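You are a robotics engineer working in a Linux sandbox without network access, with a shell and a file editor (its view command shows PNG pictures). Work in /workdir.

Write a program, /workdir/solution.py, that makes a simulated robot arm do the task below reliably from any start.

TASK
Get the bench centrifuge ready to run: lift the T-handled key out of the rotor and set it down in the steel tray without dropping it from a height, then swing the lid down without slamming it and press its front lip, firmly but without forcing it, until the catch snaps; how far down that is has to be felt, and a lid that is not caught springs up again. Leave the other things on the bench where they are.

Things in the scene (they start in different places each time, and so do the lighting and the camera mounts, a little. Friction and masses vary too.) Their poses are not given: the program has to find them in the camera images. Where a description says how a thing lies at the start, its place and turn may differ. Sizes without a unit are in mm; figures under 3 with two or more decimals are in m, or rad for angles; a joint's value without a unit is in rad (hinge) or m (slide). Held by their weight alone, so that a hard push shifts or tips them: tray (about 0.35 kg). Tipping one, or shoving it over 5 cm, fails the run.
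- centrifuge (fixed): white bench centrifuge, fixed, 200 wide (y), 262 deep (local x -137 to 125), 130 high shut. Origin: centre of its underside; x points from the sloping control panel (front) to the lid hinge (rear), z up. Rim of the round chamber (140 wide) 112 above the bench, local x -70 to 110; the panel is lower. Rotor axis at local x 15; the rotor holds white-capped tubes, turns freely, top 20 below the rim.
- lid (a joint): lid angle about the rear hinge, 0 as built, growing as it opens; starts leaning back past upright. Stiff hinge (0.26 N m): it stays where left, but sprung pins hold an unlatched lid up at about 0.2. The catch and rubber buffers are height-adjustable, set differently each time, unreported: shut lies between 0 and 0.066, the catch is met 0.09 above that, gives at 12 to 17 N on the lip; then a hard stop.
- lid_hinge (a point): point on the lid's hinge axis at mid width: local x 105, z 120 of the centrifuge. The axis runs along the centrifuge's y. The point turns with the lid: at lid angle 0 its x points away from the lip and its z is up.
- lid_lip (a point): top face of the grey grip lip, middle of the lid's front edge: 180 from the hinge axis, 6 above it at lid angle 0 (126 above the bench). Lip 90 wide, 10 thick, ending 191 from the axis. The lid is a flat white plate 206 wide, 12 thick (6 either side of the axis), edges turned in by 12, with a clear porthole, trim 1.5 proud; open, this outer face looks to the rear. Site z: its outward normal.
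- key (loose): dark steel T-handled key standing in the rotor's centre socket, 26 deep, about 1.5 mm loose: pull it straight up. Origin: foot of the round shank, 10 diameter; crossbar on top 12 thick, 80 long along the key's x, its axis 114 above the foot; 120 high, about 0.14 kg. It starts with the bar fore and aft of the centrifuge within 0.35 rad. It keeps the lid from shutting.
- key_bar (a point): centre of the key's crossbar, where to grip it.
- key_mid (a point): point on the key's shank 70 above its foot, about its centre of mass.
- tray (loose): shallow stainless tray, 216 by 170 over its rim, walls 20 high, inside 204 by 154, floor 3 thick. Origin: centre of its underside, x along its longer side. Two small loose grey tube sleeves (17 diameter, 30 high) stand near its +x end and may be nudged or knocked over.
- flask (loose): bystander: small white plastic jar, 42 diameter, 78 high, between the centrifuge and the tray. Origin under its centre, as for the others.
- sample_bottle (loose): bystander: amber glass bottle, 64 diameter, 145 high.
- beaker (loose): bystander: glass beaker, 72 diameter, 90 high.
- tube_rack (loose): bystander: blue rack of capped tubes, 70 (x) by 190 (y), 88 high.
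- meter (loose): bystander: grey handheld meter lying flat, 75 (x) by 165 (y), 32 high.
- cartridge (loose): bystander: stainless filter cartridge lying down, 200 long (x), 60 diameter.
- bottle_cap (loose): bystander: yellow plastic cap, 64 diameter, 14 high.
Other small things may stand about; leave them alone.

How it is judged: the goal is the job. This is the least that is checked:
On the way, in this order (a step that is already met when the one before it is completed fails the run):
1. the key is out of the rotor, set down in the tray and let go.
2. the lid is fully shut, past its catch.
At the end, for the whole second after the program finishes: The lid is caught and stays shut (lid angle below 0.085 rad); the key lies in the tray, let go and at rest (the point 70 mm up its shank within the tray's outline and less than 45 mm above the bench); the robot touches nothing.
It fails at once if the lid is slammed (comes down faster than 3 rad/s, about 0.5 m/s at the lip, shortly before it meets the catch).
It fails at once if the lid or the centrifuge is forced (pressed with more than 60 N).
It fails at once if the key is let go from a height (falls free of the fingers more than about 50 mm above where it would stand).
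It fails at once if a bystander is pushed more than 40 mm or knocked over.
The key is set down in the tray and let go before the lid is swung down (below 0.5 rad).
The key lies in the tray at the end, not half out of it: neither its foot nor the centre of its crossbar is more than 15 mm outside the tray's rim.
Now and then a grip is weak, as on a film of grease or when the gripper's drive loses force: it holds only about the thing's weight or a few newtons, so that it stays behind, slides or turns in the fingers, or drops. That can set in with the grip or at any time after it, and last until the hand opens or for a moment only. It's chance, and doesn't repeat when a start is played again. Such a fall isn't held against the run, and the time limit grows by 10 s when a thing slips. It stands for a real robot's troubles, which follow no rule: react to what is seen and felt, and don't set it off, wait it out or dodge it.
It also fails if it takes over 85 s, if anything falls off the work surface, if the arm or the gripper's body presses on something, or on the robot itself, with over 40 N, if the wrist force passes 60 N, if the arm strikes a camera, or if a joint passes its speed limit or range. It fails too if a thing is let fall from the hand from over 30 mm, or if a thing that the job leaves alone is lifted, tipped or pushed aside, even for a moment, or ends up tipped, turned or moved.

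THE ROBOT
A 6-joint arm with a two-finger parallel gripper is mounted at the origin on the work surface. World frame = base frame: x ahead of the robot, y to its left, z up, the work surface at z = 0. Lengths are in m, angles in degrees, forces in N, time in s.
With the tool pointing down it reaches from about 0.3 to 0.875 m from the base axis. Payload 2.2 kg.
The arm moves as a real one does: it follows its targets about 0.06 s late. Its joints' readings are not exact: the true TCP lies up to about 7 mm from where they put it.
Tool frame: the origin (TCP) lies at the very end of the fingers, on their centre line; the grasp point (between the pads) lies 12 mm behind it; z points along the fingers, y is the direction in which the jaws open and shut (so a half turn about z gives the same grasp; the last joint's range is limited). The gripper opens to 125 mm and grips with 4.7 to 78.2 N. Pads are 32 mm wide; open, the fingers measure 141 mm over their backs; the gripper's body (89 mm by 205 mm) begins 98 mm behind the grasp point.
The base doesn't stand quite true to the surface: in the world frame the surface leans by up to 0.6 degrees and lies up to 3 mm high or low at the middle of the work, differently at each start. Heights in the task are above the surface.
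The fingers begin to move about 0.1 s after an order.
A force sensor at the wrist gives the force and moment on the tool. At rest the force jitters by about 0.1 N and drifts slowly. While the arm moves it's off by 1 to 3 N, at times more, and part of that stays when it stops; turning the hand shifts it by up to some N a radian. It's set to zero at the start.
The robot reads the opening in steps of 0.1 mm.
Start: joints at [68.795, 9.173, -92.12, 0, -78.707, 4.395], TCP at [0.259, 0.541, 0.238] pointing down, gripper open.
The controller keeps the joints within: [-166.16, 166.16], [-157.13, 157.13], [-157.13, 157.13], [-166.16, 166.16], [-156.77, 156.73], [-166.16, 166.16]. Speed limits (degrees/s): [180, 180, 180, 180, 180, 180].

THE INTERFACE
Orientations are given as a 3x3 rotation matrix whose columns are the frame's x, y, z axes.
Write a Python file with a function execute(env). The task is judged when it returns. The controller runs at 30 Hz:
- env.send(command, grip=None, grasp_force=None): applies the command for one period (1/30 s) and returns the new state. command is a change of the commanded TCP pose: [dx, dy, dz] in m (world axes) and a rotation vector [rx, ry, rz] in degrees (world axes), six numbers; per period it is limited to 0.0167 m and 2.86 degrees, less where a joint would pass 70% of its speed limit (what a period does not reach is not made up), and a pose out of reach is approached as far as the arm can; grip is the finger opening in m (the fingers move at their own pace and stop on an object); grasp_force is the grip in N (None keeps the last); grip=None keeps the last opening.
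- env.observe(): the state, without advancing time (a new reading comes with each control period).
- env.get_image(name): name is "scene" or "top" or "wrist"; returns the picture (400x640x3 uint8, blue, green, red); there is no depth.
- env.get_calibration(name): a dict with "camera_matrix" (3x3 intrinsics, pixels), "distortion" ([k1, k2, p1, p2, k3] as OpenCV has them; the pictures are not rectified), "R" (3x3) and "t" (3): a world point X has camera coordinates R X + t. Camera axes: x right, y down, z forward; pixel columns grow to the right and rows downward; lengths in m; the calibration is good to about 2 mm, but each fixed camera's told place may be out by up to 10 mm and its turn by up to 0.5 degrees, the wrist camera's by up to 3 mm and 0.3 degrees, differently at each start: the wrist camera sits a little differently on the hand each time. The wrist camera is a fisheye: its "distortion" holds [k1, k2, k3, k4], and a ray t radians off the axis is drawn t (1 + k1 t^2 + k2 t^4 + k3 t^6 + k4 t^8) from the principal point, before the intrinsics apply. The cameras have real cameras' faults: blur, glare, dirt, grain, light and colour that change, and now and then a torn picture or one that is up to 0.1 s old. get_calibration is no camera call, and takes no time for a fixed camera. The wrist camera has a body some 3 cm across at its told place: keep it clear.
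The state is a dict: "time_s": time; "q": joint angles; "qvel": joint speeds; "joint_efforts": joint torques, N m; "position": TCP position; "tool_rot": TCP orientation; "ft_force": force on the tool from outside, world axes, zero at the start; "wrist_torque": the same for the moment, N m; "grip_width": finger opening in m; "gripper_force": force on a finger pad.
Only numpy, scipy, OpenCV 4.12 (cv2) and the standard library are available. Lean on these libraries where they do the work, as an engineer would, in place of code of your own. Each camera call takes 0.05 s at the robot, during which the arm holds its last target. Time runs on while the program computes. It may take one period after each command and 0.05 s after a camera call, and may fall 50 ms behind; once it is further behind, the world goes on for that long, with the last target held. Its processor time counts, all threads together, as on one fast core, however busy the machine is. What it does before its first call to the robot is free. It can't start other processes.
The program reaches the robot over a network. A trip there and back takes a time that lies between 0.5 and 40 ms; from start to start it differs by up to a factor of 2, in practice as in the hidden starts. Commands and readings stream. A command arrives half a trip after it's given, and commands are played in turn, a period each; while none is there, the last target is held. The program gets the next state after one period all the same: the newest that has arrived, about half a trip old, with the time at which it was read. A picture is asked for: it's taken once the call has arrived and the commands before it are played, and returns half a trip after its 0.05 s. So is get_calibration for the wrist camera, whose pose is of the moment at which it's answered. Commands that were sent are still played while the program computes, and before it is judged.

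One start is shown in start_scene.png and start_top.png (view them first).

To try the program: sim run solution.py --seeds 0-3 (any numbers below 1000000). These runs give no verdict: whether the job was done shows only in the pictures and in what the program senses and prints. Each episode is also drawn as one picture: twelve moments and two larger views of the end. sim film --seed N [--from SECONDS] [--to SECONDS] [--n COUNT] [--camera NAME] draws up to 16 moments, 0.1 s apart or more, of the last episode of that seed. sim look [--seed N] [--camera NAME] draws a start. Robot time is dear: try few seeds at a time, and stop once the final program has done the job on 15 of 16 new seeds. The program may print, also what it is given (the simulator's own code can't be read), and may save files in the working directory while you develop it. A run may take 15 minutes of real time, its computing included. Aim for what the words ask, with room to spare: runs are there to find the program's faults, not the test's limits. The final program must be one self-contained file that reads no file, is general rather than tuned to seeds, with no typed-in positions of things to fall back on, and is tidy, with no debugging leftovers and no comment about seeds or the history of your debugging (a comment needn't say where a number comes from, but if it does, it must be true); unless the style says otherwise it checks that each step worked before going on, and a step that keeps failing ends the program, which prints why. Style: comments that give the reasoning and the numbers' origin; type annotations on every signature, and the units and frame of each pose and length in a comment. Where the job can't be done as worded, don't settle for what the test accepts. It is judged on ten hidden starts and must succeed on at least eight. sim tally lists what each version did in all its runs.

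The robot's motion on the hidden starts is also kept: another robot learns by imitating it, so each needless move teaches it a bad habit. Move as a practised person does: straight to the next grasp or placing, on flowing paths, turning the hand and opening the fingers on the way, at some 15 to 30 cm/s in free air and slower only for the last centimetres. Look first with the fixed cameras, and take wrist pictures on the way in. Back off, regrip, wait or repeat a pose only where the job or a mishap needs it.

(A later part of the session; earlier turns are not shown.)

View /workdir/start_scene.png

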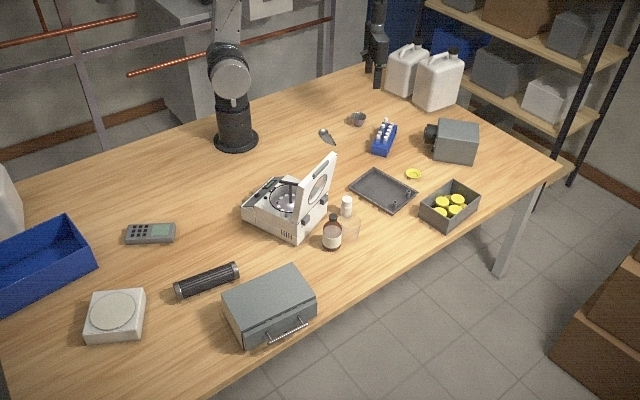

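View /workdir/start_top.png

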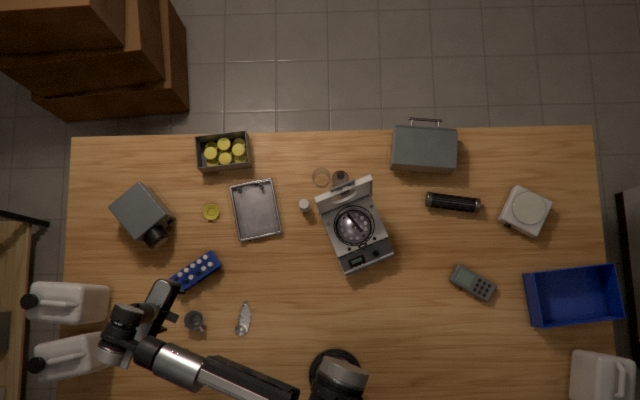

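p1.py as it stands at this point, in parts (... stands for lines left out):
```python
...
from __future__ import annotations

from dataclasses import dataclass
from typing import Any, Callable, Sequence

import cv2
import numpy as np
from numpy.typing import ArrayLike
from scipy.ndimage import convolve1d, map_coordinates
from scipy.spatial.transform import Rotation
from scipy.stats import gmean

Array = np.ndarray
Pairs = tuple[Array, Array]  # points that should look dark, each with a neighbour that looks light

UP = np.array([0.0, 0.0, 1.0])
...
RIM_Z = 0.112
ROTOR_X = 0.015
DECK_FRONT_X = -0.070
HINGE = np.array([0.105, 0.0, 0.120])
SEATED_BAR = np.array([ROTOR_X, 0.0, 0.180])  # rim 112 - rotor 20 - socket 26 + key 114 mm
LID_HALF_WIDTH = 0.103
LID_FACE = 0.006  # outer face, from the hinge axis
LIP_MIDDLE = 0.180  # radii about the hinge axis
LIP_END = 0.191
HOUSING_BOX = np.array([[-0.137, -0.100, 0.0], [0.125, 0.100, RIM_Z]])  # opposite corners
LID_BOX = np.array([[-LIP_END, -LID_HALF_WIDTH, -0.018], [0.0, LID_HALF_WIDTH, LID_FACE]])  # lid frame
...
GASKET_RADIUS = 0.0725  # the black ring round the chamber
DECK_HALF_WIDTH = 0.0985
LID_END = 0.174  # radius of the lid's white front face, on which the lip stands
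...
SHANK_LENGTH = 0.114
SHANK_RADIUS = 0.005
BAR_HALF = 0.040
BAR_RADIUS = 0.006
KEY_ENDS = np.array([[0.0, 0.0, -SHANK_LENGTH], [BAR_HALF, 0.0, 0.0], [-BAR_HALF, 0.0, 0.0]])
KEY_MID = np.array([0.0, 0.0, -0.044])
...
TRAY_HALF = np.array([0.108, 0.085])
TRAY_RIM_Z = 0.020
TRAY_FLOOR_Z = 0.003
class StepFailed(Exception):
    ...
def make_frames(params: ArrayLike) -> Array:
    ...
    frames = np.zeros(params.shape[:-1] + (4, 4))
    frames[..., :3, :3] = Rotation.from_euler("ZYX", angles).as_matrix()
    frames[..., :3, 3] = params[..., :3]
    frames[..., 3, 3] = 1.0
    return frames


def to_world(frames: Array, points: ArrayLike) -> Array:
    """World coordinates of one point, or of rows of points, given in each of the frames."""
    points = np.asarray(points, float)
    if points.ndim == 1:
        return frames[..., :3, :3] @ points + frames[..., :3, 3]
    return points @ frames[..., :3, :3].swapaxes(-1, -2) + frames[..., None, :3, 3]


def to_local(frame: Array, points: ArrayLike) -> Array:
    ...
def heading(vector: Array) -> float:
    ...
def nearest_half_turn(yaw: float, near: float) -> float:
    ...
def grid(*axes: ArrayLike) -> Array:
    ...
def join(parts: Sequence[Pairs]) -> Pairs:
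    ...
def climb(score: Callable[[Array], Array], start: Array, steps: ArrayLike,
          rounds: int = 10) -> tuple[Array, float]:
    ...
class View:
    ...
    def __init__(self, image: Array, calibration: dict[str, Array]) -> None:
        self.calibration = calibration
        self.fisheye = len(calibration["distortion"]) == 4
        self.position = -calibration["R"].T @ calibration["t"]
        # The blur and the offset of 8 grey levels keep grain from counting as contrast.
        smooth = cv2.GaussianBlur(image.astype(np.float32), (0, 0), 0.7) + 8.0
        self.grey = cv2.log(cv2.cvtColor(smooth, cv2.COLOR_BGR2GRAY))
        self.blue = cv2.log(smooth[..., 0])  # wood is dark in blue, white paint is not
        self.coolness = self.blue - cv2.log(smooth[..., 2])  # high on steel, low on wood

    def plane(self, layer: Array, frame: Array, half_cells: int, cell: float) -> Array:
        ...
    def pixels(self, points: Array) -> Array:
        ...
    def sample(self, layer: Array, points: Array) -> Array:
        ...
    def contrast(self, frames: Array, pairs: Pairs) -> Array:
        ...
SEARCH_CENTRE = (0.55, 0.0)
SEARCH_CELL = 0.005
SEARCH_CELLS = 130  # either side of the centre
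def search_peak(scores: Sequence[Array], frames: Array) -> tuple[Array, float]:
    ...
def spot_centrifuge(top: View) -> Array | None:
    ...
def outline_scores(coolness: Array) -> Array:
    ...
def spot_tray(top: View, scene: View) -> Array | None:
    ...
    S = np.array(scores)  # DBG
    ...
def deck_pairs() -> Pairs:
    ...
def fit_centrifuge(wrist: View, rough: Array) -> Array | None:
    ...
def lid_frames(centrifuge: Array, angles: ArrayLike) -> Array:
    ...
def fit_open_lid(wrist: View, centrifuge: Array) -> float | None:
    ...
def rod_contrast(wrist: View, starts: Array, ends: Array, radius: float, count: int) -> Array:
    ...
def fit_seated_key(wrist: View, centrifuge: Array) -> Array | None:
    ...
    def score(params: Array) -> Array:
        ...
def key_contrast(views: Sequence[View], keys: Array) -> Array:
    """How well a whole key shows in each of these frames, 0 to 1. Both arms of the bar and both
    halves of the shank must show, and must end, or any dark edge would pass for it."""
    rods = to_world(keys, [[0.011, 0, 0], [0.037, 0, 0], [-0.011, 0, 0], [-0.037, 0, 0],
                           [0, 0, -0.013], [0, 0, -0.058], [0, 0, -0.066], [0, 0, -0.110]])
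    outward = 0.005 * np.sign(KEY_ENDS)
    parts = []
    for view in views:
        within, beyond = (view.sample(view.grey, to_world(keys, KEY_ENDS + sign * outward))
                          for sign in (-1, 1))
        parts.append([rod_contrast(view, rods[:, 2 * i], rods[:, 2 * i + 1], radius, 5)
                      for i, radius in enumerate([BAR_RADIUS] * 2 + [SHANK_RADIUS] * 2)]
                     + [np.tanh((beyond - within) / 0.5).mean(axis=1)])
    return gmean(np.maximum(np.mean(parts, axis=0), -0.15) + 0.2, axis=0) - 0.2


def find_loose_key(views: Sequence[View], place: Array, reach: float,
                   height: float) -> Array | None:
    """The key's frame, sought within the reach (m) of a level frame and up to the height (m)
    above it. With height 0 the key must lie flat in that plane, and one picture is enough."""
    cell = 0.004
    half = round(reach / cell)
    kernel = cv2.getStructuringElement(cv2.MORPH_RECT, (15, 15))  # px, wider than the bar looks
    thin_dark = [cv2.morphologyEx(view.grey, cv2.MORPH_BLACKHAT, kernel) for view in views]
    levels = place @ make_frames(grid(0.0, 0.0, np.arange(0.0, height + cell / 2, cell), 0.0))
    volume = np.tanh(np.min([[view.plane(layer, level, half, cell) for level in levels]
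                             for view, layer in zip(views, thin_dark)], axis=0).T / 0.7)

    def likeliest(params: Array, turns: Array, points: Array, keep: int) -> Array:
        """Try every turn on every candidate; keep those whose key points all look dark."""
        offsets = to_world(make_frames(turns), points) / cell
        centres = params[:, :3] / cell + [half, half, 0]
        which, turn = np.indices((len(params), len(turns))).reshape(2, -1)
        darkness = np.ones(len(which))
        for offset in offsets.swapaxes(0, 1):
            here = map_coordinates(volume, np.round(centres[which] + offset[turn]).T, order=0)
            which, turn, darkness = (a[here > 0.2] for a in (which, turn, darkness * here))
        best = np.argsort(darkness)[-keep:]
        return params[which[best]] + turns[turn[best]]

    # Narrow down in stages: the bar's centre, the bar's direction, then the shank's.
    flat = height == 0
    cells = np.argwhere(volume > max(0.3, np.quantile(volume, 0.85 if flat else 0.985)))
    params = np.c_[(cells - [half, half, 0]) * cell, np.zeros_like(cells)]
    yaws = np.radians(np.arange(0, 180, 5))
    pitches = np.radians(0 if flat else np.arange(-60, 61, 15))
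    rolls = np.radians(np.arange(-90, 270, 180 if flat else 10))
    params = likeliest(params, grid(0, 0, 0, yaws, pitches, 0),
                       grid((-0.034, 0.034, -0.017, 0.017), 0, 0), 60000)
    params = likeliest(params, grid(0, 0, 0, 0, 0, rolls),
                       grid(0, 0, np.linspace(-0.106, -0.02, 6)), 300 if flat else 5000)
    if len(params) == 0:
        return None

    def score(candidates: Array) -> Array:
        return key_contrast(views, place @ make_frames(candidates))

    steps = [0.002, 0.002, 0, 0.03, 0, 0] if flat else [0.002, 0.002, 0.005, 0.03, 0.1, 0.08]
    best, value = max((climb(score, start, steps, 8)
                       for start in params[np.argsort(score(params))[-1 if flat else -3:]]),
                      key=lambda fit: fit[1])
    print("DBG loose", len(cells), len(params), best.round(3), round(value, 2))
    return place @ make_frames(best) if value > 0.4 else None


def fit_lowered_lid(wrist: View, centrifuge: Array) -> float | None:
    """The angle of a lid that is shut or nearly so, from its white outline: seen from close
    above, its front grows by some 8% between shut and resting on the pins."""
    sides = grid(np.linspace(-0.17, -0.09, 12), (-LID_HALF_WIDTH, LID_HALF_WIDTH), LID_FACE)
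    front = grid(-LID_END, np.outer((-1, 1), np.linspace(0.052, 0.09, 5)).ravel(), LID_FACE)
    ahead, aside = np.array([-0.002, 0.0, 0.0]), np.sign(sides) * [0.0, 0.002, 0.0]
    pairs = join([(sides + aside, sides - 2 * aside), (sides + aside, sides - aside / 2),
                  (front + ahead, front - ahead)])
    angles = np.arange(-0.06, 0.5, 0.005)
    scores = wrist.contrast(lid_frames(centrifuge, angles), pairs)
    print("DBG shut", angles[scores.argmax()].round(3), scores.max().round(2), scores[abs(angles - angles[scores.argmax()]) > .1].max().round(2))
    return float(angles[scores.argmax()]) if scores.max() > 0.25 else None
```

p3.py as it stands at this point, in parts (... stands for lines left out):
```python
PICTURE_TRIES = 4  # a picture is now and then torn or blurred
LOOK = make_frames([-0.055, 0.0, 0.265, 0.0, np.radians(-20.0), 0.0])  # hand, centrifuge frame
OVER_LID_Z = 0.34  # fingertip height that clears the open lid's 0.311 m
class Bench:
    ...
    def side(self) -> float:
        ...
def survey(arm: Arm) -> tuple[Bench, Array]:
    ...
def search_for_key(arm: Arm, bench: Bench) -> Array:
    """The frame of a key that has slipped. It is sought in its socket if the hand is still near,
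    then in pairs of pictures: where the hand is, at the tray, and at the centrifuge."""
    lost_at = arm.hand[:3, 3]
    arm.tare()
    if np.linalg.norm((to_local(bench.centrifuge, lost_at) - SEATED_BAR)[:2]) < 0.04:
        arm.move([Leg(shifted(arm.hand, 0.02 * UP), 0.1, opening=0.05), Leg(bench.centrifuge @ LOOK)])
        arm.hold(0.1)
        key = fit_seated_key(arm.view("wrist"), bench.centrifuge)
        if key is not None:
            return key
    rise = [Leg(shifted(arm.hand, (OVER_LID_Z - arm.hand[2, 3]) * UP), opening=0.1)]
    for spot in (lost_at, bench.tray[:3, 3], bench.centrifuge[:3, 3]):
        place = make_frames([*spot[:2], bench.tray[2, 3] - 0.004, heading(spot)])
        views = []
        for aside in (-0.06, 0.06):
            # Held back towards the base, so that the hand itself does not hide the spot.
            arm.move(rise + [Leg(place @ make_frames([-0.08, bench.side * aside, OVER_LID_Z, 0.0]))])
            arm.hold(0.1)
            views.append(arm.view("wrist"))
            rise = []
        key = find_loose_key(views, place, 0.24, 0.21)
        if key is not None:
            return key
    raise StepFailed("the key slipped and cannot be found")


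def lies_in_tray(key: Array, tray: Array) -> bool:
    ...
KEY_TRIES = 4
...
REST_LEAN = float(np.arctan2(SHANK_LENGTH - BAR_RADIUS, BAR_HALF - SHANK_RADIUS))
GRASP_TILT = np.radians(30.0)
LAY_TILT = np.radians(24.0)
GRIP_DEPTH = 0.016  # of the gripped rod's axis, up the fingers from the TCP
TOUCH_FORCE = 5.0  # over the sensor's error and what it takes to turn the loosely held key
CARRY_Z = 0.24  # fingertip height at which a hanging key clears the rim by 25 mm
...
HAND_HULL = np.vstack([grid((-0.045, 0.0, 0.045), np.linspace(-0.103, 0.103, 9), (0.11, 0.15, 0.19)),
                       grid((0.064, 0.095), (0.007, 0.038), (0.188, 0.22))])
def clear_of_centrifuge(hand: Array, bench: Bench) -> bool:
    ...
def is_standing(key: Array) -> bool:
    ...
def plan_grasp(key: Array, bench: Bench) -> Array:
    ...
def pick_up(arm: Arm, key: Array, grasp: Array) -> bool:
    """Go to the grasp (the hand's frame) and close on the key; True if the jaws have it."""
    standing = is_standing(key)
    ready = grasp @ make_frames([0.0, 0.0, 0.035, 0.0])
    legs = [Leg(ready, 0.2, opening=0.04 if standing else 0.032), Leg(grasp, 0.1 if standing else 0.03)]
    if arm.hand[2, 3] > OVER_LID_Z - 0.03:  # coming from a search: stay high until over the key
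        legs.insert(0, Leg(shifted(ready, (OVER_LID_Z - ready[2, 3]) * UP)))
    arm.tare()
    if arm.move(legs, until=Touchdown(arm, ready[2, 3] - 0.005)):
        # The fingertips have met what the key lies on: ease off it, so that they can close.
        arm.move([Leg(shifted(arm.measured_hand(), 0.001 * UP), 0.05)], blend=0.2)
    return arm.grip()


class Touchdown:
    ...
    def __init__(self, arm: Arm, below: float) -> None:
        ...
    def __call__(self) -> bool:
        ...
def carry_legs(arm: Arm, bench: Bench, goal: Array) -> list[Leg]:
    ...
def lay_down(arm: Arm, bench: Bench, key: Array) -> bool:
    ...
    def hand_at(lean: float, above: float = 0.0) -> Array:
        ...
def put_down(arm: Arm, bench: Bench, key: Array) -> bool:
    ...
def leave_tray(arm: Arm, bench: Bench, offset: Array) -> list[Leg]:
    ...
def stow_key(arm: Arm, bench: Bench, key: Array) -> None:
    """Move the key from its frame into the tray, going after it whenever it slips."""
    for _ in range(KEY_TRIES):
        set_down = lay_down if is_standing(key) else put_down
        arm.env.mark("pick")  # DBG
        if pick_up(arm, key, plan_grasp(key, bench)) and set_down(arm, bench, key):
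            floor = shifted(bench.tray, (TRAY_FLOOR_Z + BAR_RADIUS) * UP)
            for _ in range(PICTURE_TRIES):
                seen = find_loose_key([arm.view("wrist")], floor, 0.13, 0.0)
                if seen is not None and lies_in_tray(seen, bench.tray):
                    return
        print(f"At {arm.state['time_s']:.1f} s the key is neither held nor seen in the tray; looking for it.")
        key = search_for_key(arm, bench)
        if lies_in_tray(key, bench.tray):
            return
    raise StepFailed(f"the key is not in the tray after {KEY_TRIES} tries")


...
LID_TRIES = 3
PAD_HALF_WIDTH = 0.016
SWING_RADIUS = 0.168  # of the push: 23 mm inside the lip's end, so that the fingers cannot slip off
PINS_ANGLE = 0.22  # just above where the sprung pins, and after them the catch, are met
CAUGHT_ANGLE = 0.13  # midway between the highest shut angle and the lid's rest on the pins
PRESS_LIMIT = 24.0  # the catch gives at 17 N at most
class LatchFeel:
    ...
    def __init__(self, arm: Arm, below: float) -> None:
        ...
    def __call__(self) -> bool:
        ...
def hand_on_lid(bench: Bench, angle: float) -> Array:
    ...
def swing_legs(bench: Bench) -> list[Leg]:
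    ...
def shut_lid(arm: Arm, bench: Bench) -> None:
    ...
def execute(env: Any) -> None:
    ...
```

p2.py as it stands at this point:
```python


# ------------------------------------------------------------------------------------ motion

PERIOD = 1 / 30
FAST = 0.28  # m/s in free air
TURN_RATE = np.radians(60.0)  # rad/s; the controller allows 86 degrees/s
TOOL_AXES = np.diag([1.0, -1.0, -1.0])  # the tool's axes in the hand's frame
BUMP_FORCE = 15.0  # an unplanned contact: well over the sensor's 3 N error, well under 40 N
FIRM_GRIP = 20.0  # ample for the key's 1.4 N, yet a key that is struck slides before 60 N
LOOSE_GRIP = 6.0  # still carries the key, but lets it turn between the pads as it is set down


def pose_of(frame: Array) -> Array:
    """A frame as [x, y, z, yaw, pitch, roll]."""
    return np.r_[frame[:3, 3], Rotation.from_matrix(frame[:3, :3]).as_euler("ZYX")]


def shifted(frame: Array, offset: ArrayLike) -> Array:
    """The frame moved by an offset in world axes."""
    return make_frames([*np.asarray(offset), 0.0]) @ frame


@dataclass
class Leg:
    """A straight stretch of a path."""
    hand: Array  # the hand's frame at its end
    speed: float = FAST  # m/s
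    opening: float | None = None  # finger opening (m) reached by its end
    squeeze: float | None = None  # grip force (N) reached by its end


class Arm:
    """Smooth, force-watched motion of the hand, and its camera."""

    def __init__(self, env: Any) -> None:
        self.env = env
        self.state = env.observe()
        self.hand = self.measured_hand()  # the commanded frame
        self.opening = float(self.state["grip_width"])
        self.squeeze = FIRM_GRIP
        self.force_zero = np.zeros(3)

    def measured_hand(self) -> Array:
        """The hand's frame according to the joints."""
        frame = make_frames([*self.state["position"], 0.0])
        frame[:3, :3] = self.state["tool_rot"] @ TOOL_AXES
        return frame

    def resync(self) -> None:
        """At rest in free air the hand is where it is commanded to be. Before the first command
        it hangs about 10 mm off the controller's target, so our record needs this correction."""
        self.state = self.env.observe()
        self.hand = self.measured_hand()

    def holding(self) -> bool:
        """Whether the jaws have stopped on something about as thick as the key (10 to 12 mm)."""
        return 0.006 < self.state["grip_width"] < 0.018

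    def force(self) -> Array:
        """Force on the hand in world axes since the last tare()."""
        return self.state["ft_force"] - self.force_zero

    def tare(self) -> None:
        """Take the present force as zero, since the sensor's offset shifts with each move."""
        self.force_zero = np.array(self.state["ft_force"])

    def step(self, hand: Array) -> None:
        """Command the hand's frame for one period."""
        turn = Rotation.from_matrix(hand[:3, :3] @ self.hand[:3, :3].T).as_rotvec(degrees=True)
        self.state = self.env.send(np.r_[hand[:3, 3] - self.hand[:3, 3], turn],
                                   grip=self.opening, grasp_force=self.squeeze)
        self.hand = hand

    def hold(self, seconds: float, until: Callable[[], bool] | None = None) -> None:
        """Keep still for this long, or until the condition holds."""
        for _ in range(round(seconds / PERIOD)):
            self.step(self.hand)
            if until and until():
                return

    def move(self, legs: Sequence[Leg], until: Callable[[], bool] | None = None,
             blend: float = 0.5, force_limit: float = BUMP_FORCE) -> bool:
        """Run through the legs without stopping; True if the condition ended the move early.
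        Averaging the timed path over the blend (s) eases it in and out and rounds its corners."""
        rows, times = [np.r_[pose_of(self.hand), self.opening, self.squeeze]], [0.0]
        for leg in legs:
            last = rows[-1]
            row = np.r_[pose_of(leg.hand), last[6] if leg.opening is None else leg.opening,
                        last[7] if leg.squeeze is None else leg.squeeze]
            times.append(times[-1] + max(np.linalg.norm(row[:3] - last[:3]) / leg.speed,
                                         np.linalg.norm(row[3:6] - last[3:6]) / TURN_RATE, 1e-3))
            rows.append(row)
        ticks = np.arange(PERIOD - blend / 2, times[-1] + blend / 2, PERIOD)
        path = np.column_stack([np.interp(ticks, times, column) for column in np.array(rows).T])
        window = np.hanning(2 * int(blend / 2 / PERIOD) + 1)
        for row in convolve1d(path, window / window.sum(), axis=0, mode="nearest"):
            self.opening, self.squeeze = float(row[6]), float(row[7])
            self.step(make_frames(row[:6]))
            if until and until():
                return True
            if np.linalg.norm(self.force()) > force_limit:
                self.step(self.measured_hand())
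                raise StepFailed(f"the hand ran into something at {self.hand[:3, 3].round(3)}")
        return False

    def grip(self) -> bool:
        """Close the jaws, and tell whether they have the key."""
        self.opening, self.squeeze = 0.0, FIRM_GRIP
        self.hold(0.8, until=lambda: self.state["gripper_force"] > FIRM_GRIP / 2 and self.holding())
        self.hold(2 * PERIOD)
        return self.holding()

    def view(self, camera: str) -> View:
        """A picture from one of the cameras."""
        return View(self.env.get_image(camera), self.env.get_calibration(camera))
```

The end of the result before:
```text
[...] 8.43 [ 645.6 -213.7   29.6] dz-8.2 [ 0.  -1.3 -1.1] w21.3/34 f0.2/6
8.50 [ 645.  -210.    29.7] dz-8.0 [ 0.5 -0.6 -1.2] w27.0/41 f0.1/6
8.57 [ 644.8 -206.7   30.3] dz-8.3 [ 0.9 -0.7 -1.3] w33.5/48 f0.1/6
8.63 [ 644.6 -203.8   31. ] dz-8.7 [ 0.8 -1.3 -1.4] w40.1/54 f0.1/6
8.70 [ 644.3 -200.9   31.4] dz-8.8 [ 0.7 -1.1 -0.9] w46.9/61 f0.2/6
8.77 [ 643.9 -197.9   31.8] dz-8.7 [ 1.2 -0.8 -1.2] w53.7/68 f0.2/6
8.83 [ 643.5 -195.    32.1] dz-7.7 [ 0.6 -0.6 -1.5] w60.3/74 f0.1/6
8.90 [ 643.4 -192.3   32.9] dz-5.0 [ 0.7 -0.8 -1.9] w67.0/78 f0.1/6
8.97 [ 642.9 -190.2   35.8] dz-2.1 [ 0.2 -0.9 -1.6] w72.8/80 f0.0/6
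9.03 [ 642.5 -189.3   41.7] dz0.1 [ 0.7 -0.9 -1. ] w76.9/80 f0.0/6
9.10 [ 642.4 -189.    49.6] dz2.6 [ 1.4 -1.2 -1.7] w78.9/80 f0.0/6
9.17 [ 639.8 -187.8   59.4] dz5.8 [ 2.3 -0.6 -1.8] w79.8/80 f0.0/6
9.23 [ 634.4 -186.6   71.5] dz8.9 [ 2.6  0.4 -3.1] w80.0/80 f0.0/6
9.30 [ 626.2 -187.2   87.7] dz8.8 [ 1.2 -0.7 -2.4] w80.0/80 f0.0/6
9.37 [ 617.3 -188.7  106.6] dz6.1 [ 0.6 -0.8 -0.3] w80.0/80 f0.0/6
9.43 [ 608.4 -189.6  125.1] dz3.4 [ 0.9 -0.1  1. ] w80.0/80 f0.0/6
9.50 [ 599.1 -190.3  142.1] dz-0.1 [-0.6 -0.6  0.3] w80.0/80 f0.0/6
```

```bash
cd /workdir; python3 -c "
import pickle,cv2,numpy as np
R=[]
for s in (0,1,4,7):
    P=[p for p in pickle.load(open(f'd/r{s}.pkl','rb'))['pics'] if p[0]=='wrist']
    R.append(np.hstack([cv2.resize(cv2.convertScaleAbs(p[1],alpha=min(2.5,110/p[1][:300].mean())),None,fx=1.4,fy=1.4) for p in (P[1],P[min(5,len(P)-1)])]));print(P[1][1][:300].mean())
cv2.imwrite('pics/w.png',np.vstack(R))"
```

View /workdir/pics/w.png

```text
159.35963020833333
55.79617708333333
106.07937673611112
84.97903645833334
```

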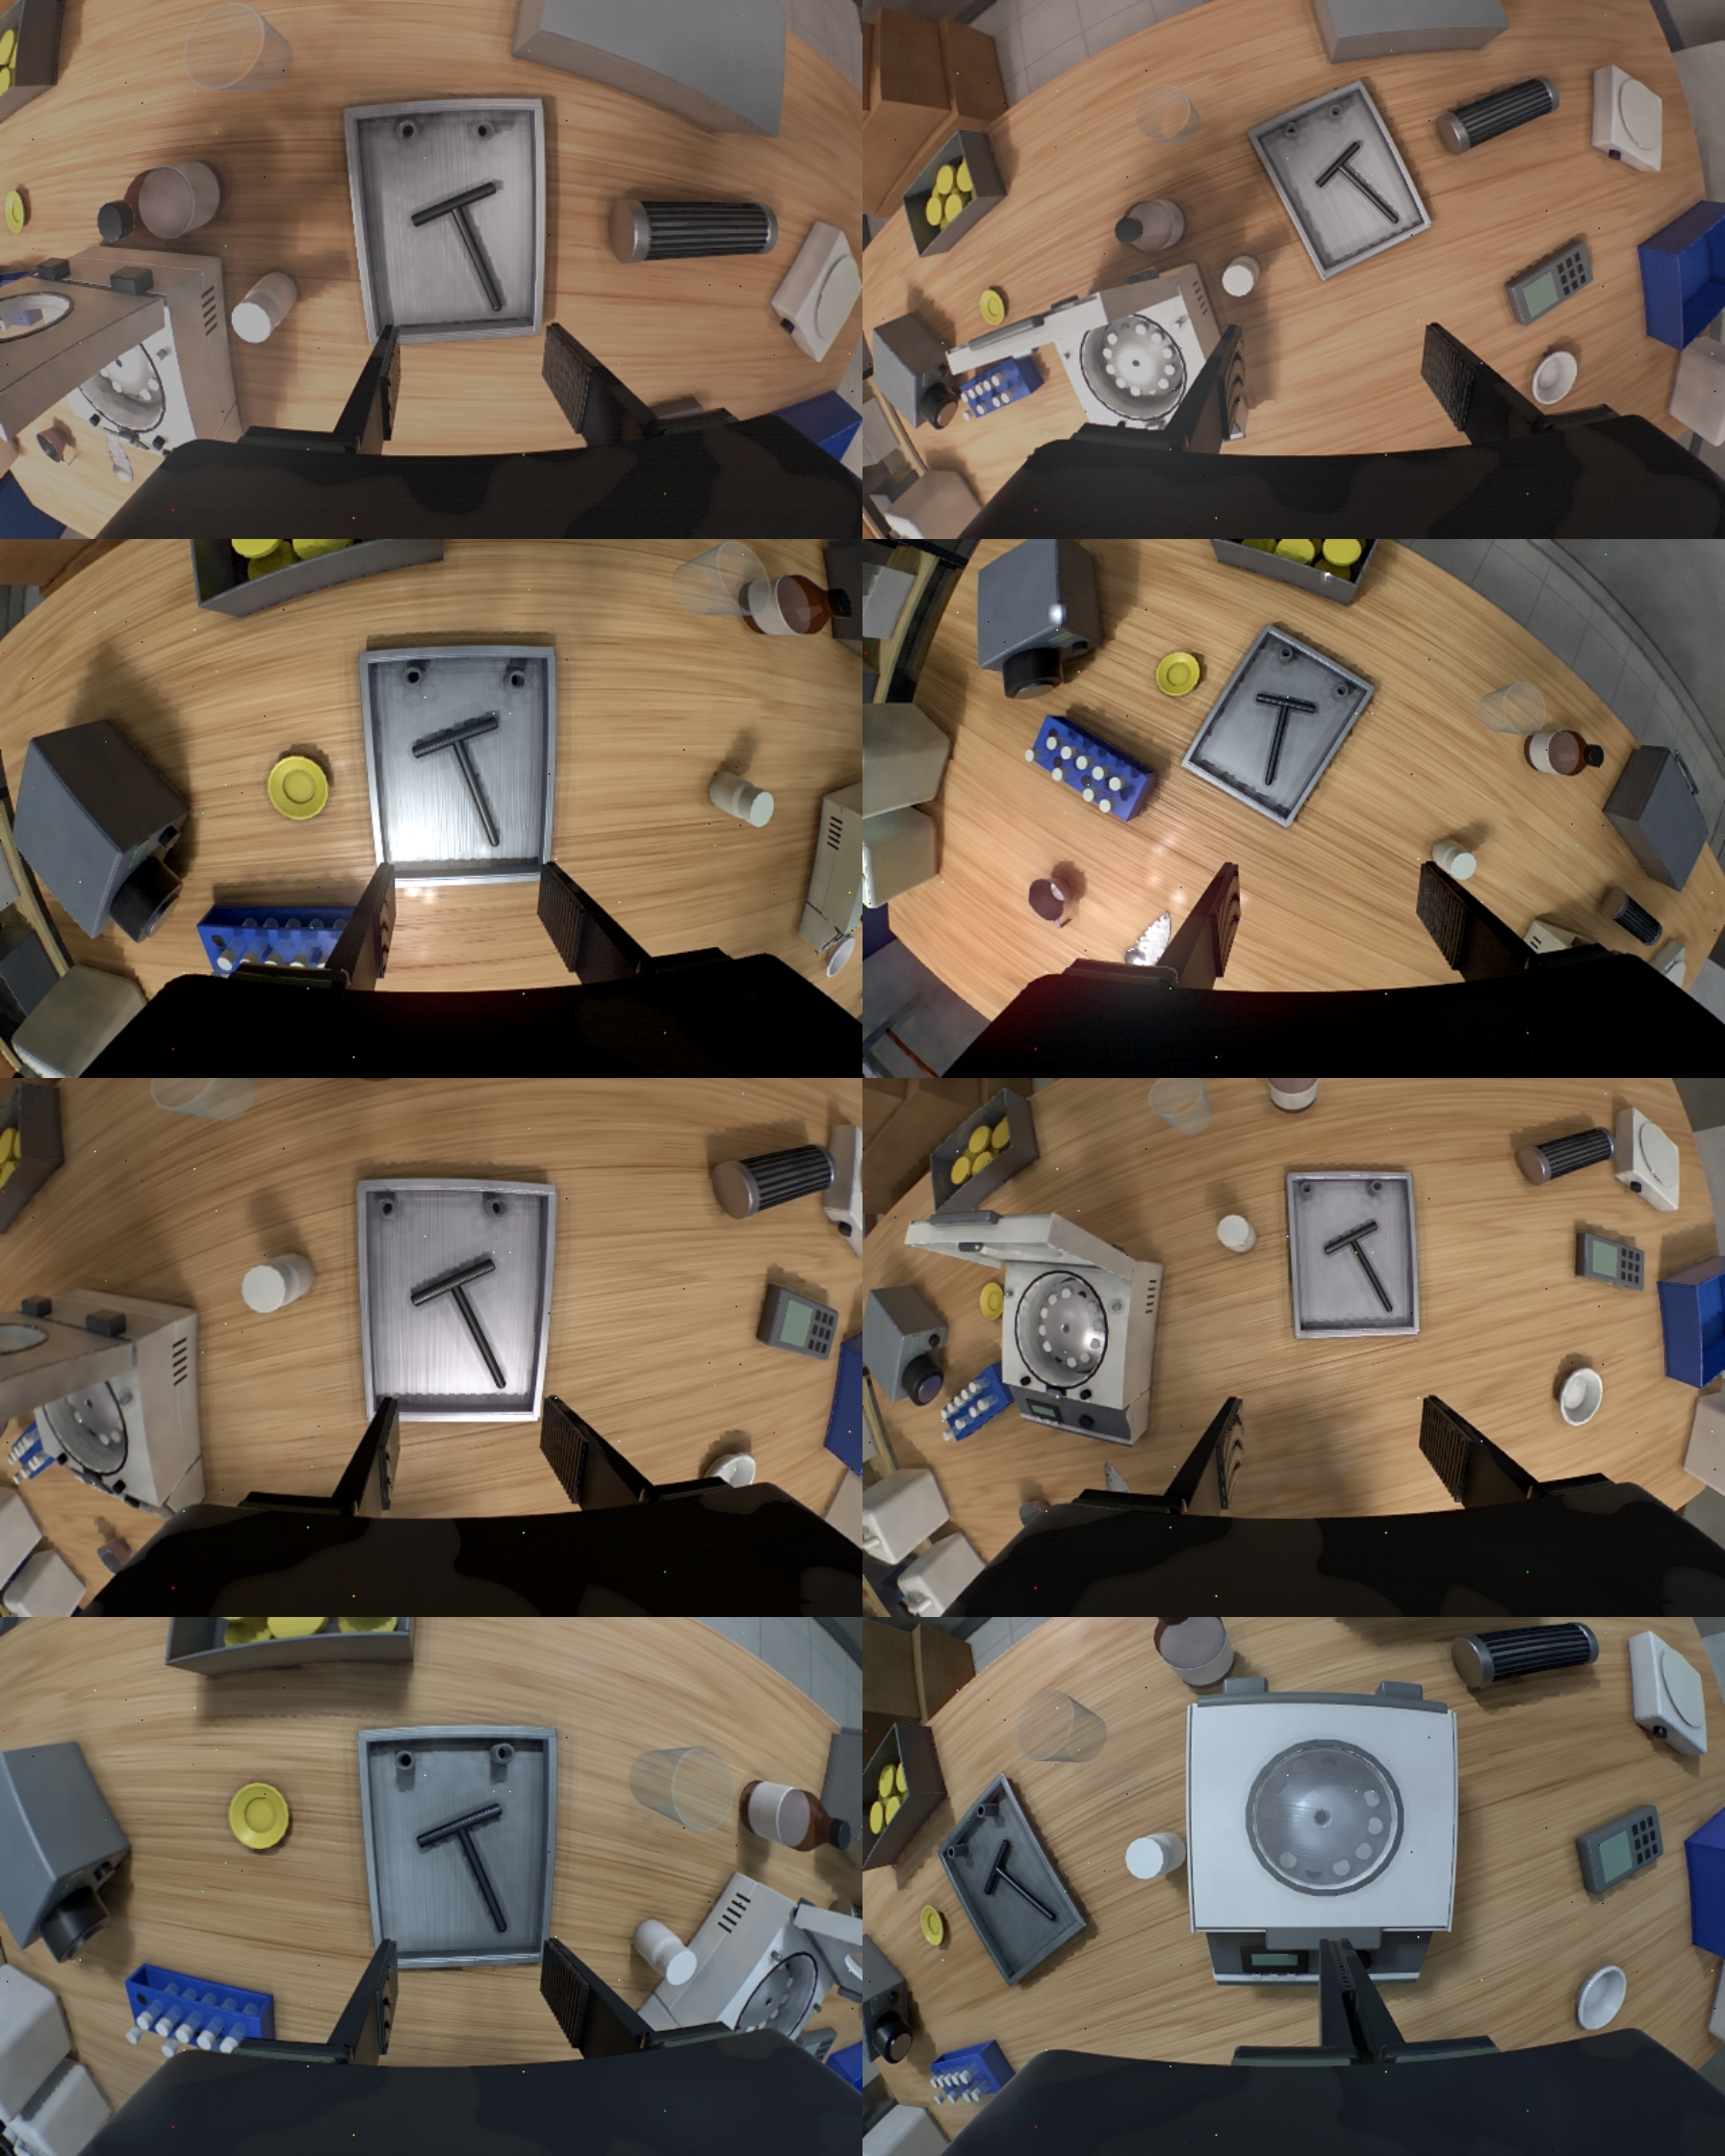

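```bash
cd /workdir; python3 - <<'E'
s=open('p1.py').read()
a=s.index("def find_loose_key");b=s.index("def fit_lowered_lid")
s=s[:a]+'''def tee_shapes(wrist: View, place: Array, reach: float, count: int) -> list[Array]:
    """The most T-like meetings of thin dark lines within the reach (m) of a level frame, as the
    frames of keys that lie flat in its plane."""
    cell = 0.003
    half = round(reach / cell)
    frames = place @ make_frames(grid(0, 0, 0, np.radians(np.arange(0, 180, 6))))
    scores = []
    for frame in frames:
        picture = wrist.plane(wrist.value, frame, half, cell)
        core = cv2.blur(picture, (3, 3)) / 2 + picture / 2
        # Darker than both flanks, 9 mm off: lines along x and lines along y.
        along_x, along_y = (np.tanh((np.minimum(np.roll(picture, 3, axis), np.roll(picture, -3, axis))
                                     - core) / 0.4) for axis in (0, 1))
        # A tilted key looks short and skew, so the arms get some play and the foot is left out.
        arm = np.maximum(cv2.dilate(cv2.blur(along_x, (7, 1)), np.ones((3, 1), np.uint8)), 0.0)
        shank = np.maximum(cv2.blur(along_y, (1, 11)), 0.0)
        bar = np.roll(arm, 7, 1) * np.roll(arm, -7, 1)
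        scores.append([bar * np.roll(shank, -10 * way, 0) * (np.roll(shank, -21 * way, 0) + 0.2)
                       for way in (1, -1)])
    scores, keys = np.array(scores), []
    for _ in range(count):
        index, flip, row, column = np.unravel_index(scores.argmax(), scores.shape)
        scores[..., max(row - 3, 0):row + 4, max(column - 3, 0):column + 4] = 0.0
        keys.append(frames[index] @ make_frames([(column - half) * cell, (row - half) * cell, 0.0,
                                                 0.0, 0.0, np.pi / 2 - flip * np.pi]))
    return keys


def find_flat_key(wrist: View, tray: Array) -> Array | None:
    """The frame of the key if it lies flat in the tray, for which one picture is enough."""
    floor = shifted(tray, (TRAY_FLOOR_Z + BAR_RADIUS) * UP)
    return best_key([wrist], tee_shapes(wrist, floor, 0.135, 3), [0.002, 0, 0.002, 0, 0.04, 0])


def find_fallen_key(views: Sequence[View], place: Array) -> Array | None:
    """The frame of a key that lies or leans anyhow near a frame on the bench. Each T in either
    picture is tried at every height and tilt that would look the same from there."""
    slopes = np.radians(grid(np.arange(-40, 41, 20), 0.0, np.arange(-60, 61, 15)))
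    starts = []
    for view in views:
        for flat in tee_shapes(view, shifted(place, 0.06 * UP), 0.27, 6):
            ray = flat[:3, 3] - view.position
            # Face on to the camera, so that tilting it barely moves its lines in the picture.
            facing, _ = Rotation.align_vectors([ray * np.sign(ray @ flat[:3, 1]), flat[:3, 2]],
                                               [[0, 1, 0], UP], weights=[np.inf, 1])
            heights = place[2, 3] + np.arange(0.0, 0.22, 0.01)
            keys = make_frames(grid(0, 0, heights, 0.0))
            keys[:, :3, :3] = facing.as_matrix()
            keys[:, :3, 3] = view.position + np.outer((heights - view.position[2]) / ray[2], ray)
            keys = (keys[:, None] @ make_frames(np.c_[0 * slopes, slopes])).reshape(-1, 4, 4)
            keys = keys[to_world(keys, KEY_ENDS)[..., 2].min(axis=1) > place[2, 3] - 0.02]
            scores = key_contrast(views, keys)
            starts.append((scores.max(), keys[scores.argmax()]))
    starts.sort(key=lambda start: -start[0])
    return best_key(views, [key for _, key in starts[:3]], [0.002, 0.004, 0.002, 0.12, 0.03, 0.08])


def best_key(views: Sequence[View], starts: Sequence[Array], steps: ArrayLike) -> Array | None:
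    """The best of several frames once each is refined, in steps along and about the key's own
    axes; None if none looks clearly like the key."""
    fits = [climb(lambda p: key_contrast(views, start @ make_frames(p)), np.zeros(6), steps, 7)
            for start in starts]
    index = int(np.argmax([value for _, value in fits]))
    print("DBG key", [(round(v, 2), (k @ make_frames(p))[:3, 3].round(3).tolist()) for k, (p, v) in zip(starts, fits)], (starts[index] @ make_frames(fits[index][0]))[2, :3].round(2))
    return starts[index] @ make_frames(fits[index][0]) if fits[index][1] > 0.5 else None


'''+s[b:]
s=s.replace("gmean(np.maximum(np.mean(parts, axis=0), -0.15) + 0.2, axis=0) - 0.2","gmean(np.maximum(np.vstack(parts), 0.0) + 0.1, axis=0) - 0.1")
s=s.replace("self.grey = cv2.log(cv2.cvtColor(smooth, cv2.COLOR_BGR2GRAY))","blue, green, red = (cv2.log(channel) for channel in cv2.split(smooth))\n        self.value = cv2.max(cv2.max(blue, green), red)  # low only on what is dark in all colours")
s=s.replace("cv2.log(smooth[..., 0])","blue").replace("self.blue - cv2.log(smooth[..., 2])","blue - red").replace(".grey",".value").replace(", map_coordinates","")
open('p1.py','w').write(s)
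s=open('p3.py').read()
s=s.replace("find_loose_key(views, place, 0.24, 0.21)","find_fallen_key(views, place)").replace("bench.tray[2, 3] - 0.004, heading","bench.tray[2, 3], heading")
s=s.replace("            floor = shifted(bench.tray, (TRAY_FLOOR_Z + BAR_RADIUS) * UP)\n","").replace('find_loose_key([arm.view("wrist")], floor, 0.13, 0.0)','find_flat_key(arm.view("wrist"), bench.tray)')
s=s.replace("Leg(ready, 0.2, opening=0.04 if standing else 0.032), Leg(grasp, 0.1 if standing else 0.03)]","Leg(ready, 0.2, opening=0.04), Leg(grasp, 0.1)]\n    if not standing:  # among other things, and down to the ground by feel\n        legs = [Leg(ready, 0.15, opening=0.032), Leg(grasp, 0.03)]")
open('p3.py','w').write(s)
E
cat > t2.py <<'E'
from p1 import *
import pickle,time,sys
cv2.setNumThreads(1)
for s in sys.argv[1:]:
    P=pickle.load(open(f'd/r{s}.pkl','rb'))['pics'];V=[View(p[1],p[2]) for p in P];print('seed',s)
    c0=spot_centrifuge(V[0]);tr=spot_tray(V[0],V[1]);c=fit_centrifuge(V[2],c0);tr[:3,3]+=(c-c0)[:3,3]
    i=3
    while i<len(P):
        t=time.process_time();p=P[i][3]['position']
        if p[2]>.32:
            m=(p+P[i+1][3]['position'])/2+.08*P[i][3]['tool_rot'][:,0];find_fallen_key(V[i:i+2],make_frames([*m[:2],tr[2,3],0]));i+=2
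        else: find_flat_key(V[i],tr);i+=1
        print('   t',round(time.process_time()-t,2))
E
python3 - <<'E'
s=open('/workdir/p2.py').read();a=s.index("def pose_of");b=s.index("@dataclass");f=s[a:b];open('/workdir/p2.py','w').write(s[:a]+s[b:])
s=open('/workdir/p1.py').read();open('/workdir/p1.py','w').write(s.replace("def to_world",f+"def to_world"))
E
OMP_NUM_THREADS=1 python3 t2.py 0 1 4 7
```

```text
seed 0
DBG spot 0.63
DBG tray 0.71 second 0.3
DBG fit [-0.0134 -0.0019  0.0038  0.0469] 0.7
DBG key [(0.87, [0.635, -0.182, 0.013]), (0.31, [0.528, -0.236, 0.013]), (0.23, [0.611, -0.111, 0.013])] [0. 1. 0.]
   t 0.03
DBG key [(0.85, [0.634, -0.183, 0.013]), (0.29, [0.523, -0.234, 0.013]), (0.23, [0.61, -0.112, 0.013])] [-0.  1.  0.]
   t 0.03
DBG key [(0.86, [0.635, -0.184, 0.013]), (0.31, [0.53, -0.239, 0.013]), (0.13, [0.653, -0.255, 0.013])] [0. 1. 0.]
   t 0.03
DBG key [(0.79, [0.639, -0.188, 0.013]), (0.34, [0.528, -0.237, 0.013]), (0.19, [0.519, -0.269, 0.013])] [-0.  1.  0.]
   t 0.03
DBG key [(0.8, [0.635, -0.18, 0.016]), (0.8, [0.634, -0.18, 0.013]), (0.41, [0.432, -0.481, 0.044])] [0.01 1.   0.02]
   t 0.39
DBG key [(0.8, [0.635, -0.18, 0.022]), (0.81, [0.637, -0.184, -0.003]), (0.34, [0.416, -0.504, 0.0])] [0.1  0.99 0.03]
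   t 0.38
DBG key [(0.3, [0.424, 0.148, 0.075]), (0.29, [0.434, 0.181, 0.066]), (0.34, [0.521, 0.187, 0.092])] [-0.75  0.64  0.2 ]
   t 0.37
seed 1
DBG spot 0.64
DBG tray 0.68 second 0.28
DBG fit [ 0.0028 -0.0133  0.0018 -0.0109] 0.79
DBG key [(0.82, [0.632, 0.328, 0.011]), (0.34, [0.504, 0.292, 0.011]), (0.19, [0.637, 0.25, 0.011])] [0. 1. 0.]
   t 0.03
DBG key [(0.81, [0.631, 0.326, 0.011]), (0.37, [0.504, 0.292, 0.011]), (0.33, [0.659, 0.258, 0.011])] [-0.  1.  0.]
   t 0.03
DBG key [(0.82, [0.631, 0.329, 0.011]), (0.38, [0.501, 0.296, 0.011]), (0.21, [0.624, 0.392, 0.011])] [0. 1. 0.]
   t 0.03
DBG key [(0.77, [0.632, 0.329, 0.011]), (0.23, [0.625, 0.399, 0.011]), (0.35, [0.502, 0.294, 0.011])] [0. 1. 0.]
   t 0.03
DBG key [(0.7, [0.626, 0.327, 0.009]), (0.69, [0.623, 0.328, 0.03]), (0.35, [0.463, 0.491, 0.031])] [0.01 1.   0.06]
   t 0.39
DBG key [(0.83, [0.627, 0.327, 0.013]), (0.53, [0.864, 0.397, 0.016]), (0.5, [0.862, 0.396, 0.017])] [-0.06  0.99  0.12]
   t 0.39
seed 4
DBG spot 0.52
DBG tray 0.72 second 0.27
DBG fit [0.0019 0.0051 0.002  0.0422] 0.81
DBG key [(0.89, [0.516, -0.11, 0.011]), (0.43, [0.414, -0.02, 0.011]), (0.43, [0.413, -0.02, 0.011])] [0. 1. 0.]
   t 0.03
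DBG key [(0.87, [0.515, -0.11, 0.011]), (0.43, [0.414, -0.022, 0.011]), (0.43, [0.414, -0.022, 0.011])] [-0.  1.  0.]
   t 0.03
DBG key [(0.9, [0.515, -0.111, 0.011]), (0.42, [0.413, -0.022, 0.011]), (0.42, [0.411, -0.021, 0.011])] [-0.  1.  0.]
   t 0.03
DBG key [(0.91, [0.516, -0.111, 0.011]), (0.43, [0.413, -0.022, 0.011]), (0.42, [0.411, -0.021, 0.011])] [0. 1. 0.]
   t 0.03
DBG key [(0.84, [0.514, -0.108, 0.013]), (0.84, [0.514, -0.108, 0.016]), (0.59, [0.396, -0.139, 0.044])] [0.03 1.   0.05]
   t 0.38
DBG key [(0.76, [0.521, -0.107, 0.007]), (0.82, [0.515, -0.109, 0.017]), (0.56, [0.4, -0.143, 0.055])] [-0.06  1.    0.07]
   t 0.39
DBG key [(0.27, [0.46, 0.468, 0.026]), (0.3, [0.36, 0.346, 0.072]), (0.25, [0.433, 0.263, 0.04])] [-0.02 -0.99 -0.1 ]
   t 0.39
DBG key [(0.35, [0.466, 0.321, 0.093]), (0.28, [0.432, 0.336, 0.094]), (0.32, [0.438, 0.283, 0.059])] [ 0.03  0.93 -0.37]
   t 0.38
seed 7
DBG spot 0.64
DBG tray 0.7 second 0.33
DBG fit [-0.0093  0.0062  0.0012  0.0125] 0.79
DBG key [(0.84, [0.657, 0.257, 0.01]), (0.22, [0.543, 0.188, 0.01]), (0.28, [0.718, 0.313, 0.01])] [0. 1. 0.]
   t 0.03
DBG key [(0.83, [0.655, 0.256, 0.01]), (0.27, [0.532, 0.178, 0.01]), (0.28, [0.717, 0.31, 0.01])] [0. 1. 0.]
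   t 0.03
DBG key [(0.62, [0.654, 0.253, 0.01]), (0.23, [0.526, 0.184, 0.01]), (0.28, [0.538, 0.143, 0.01])] [-0.  1.  0.]
   t 0.03
```

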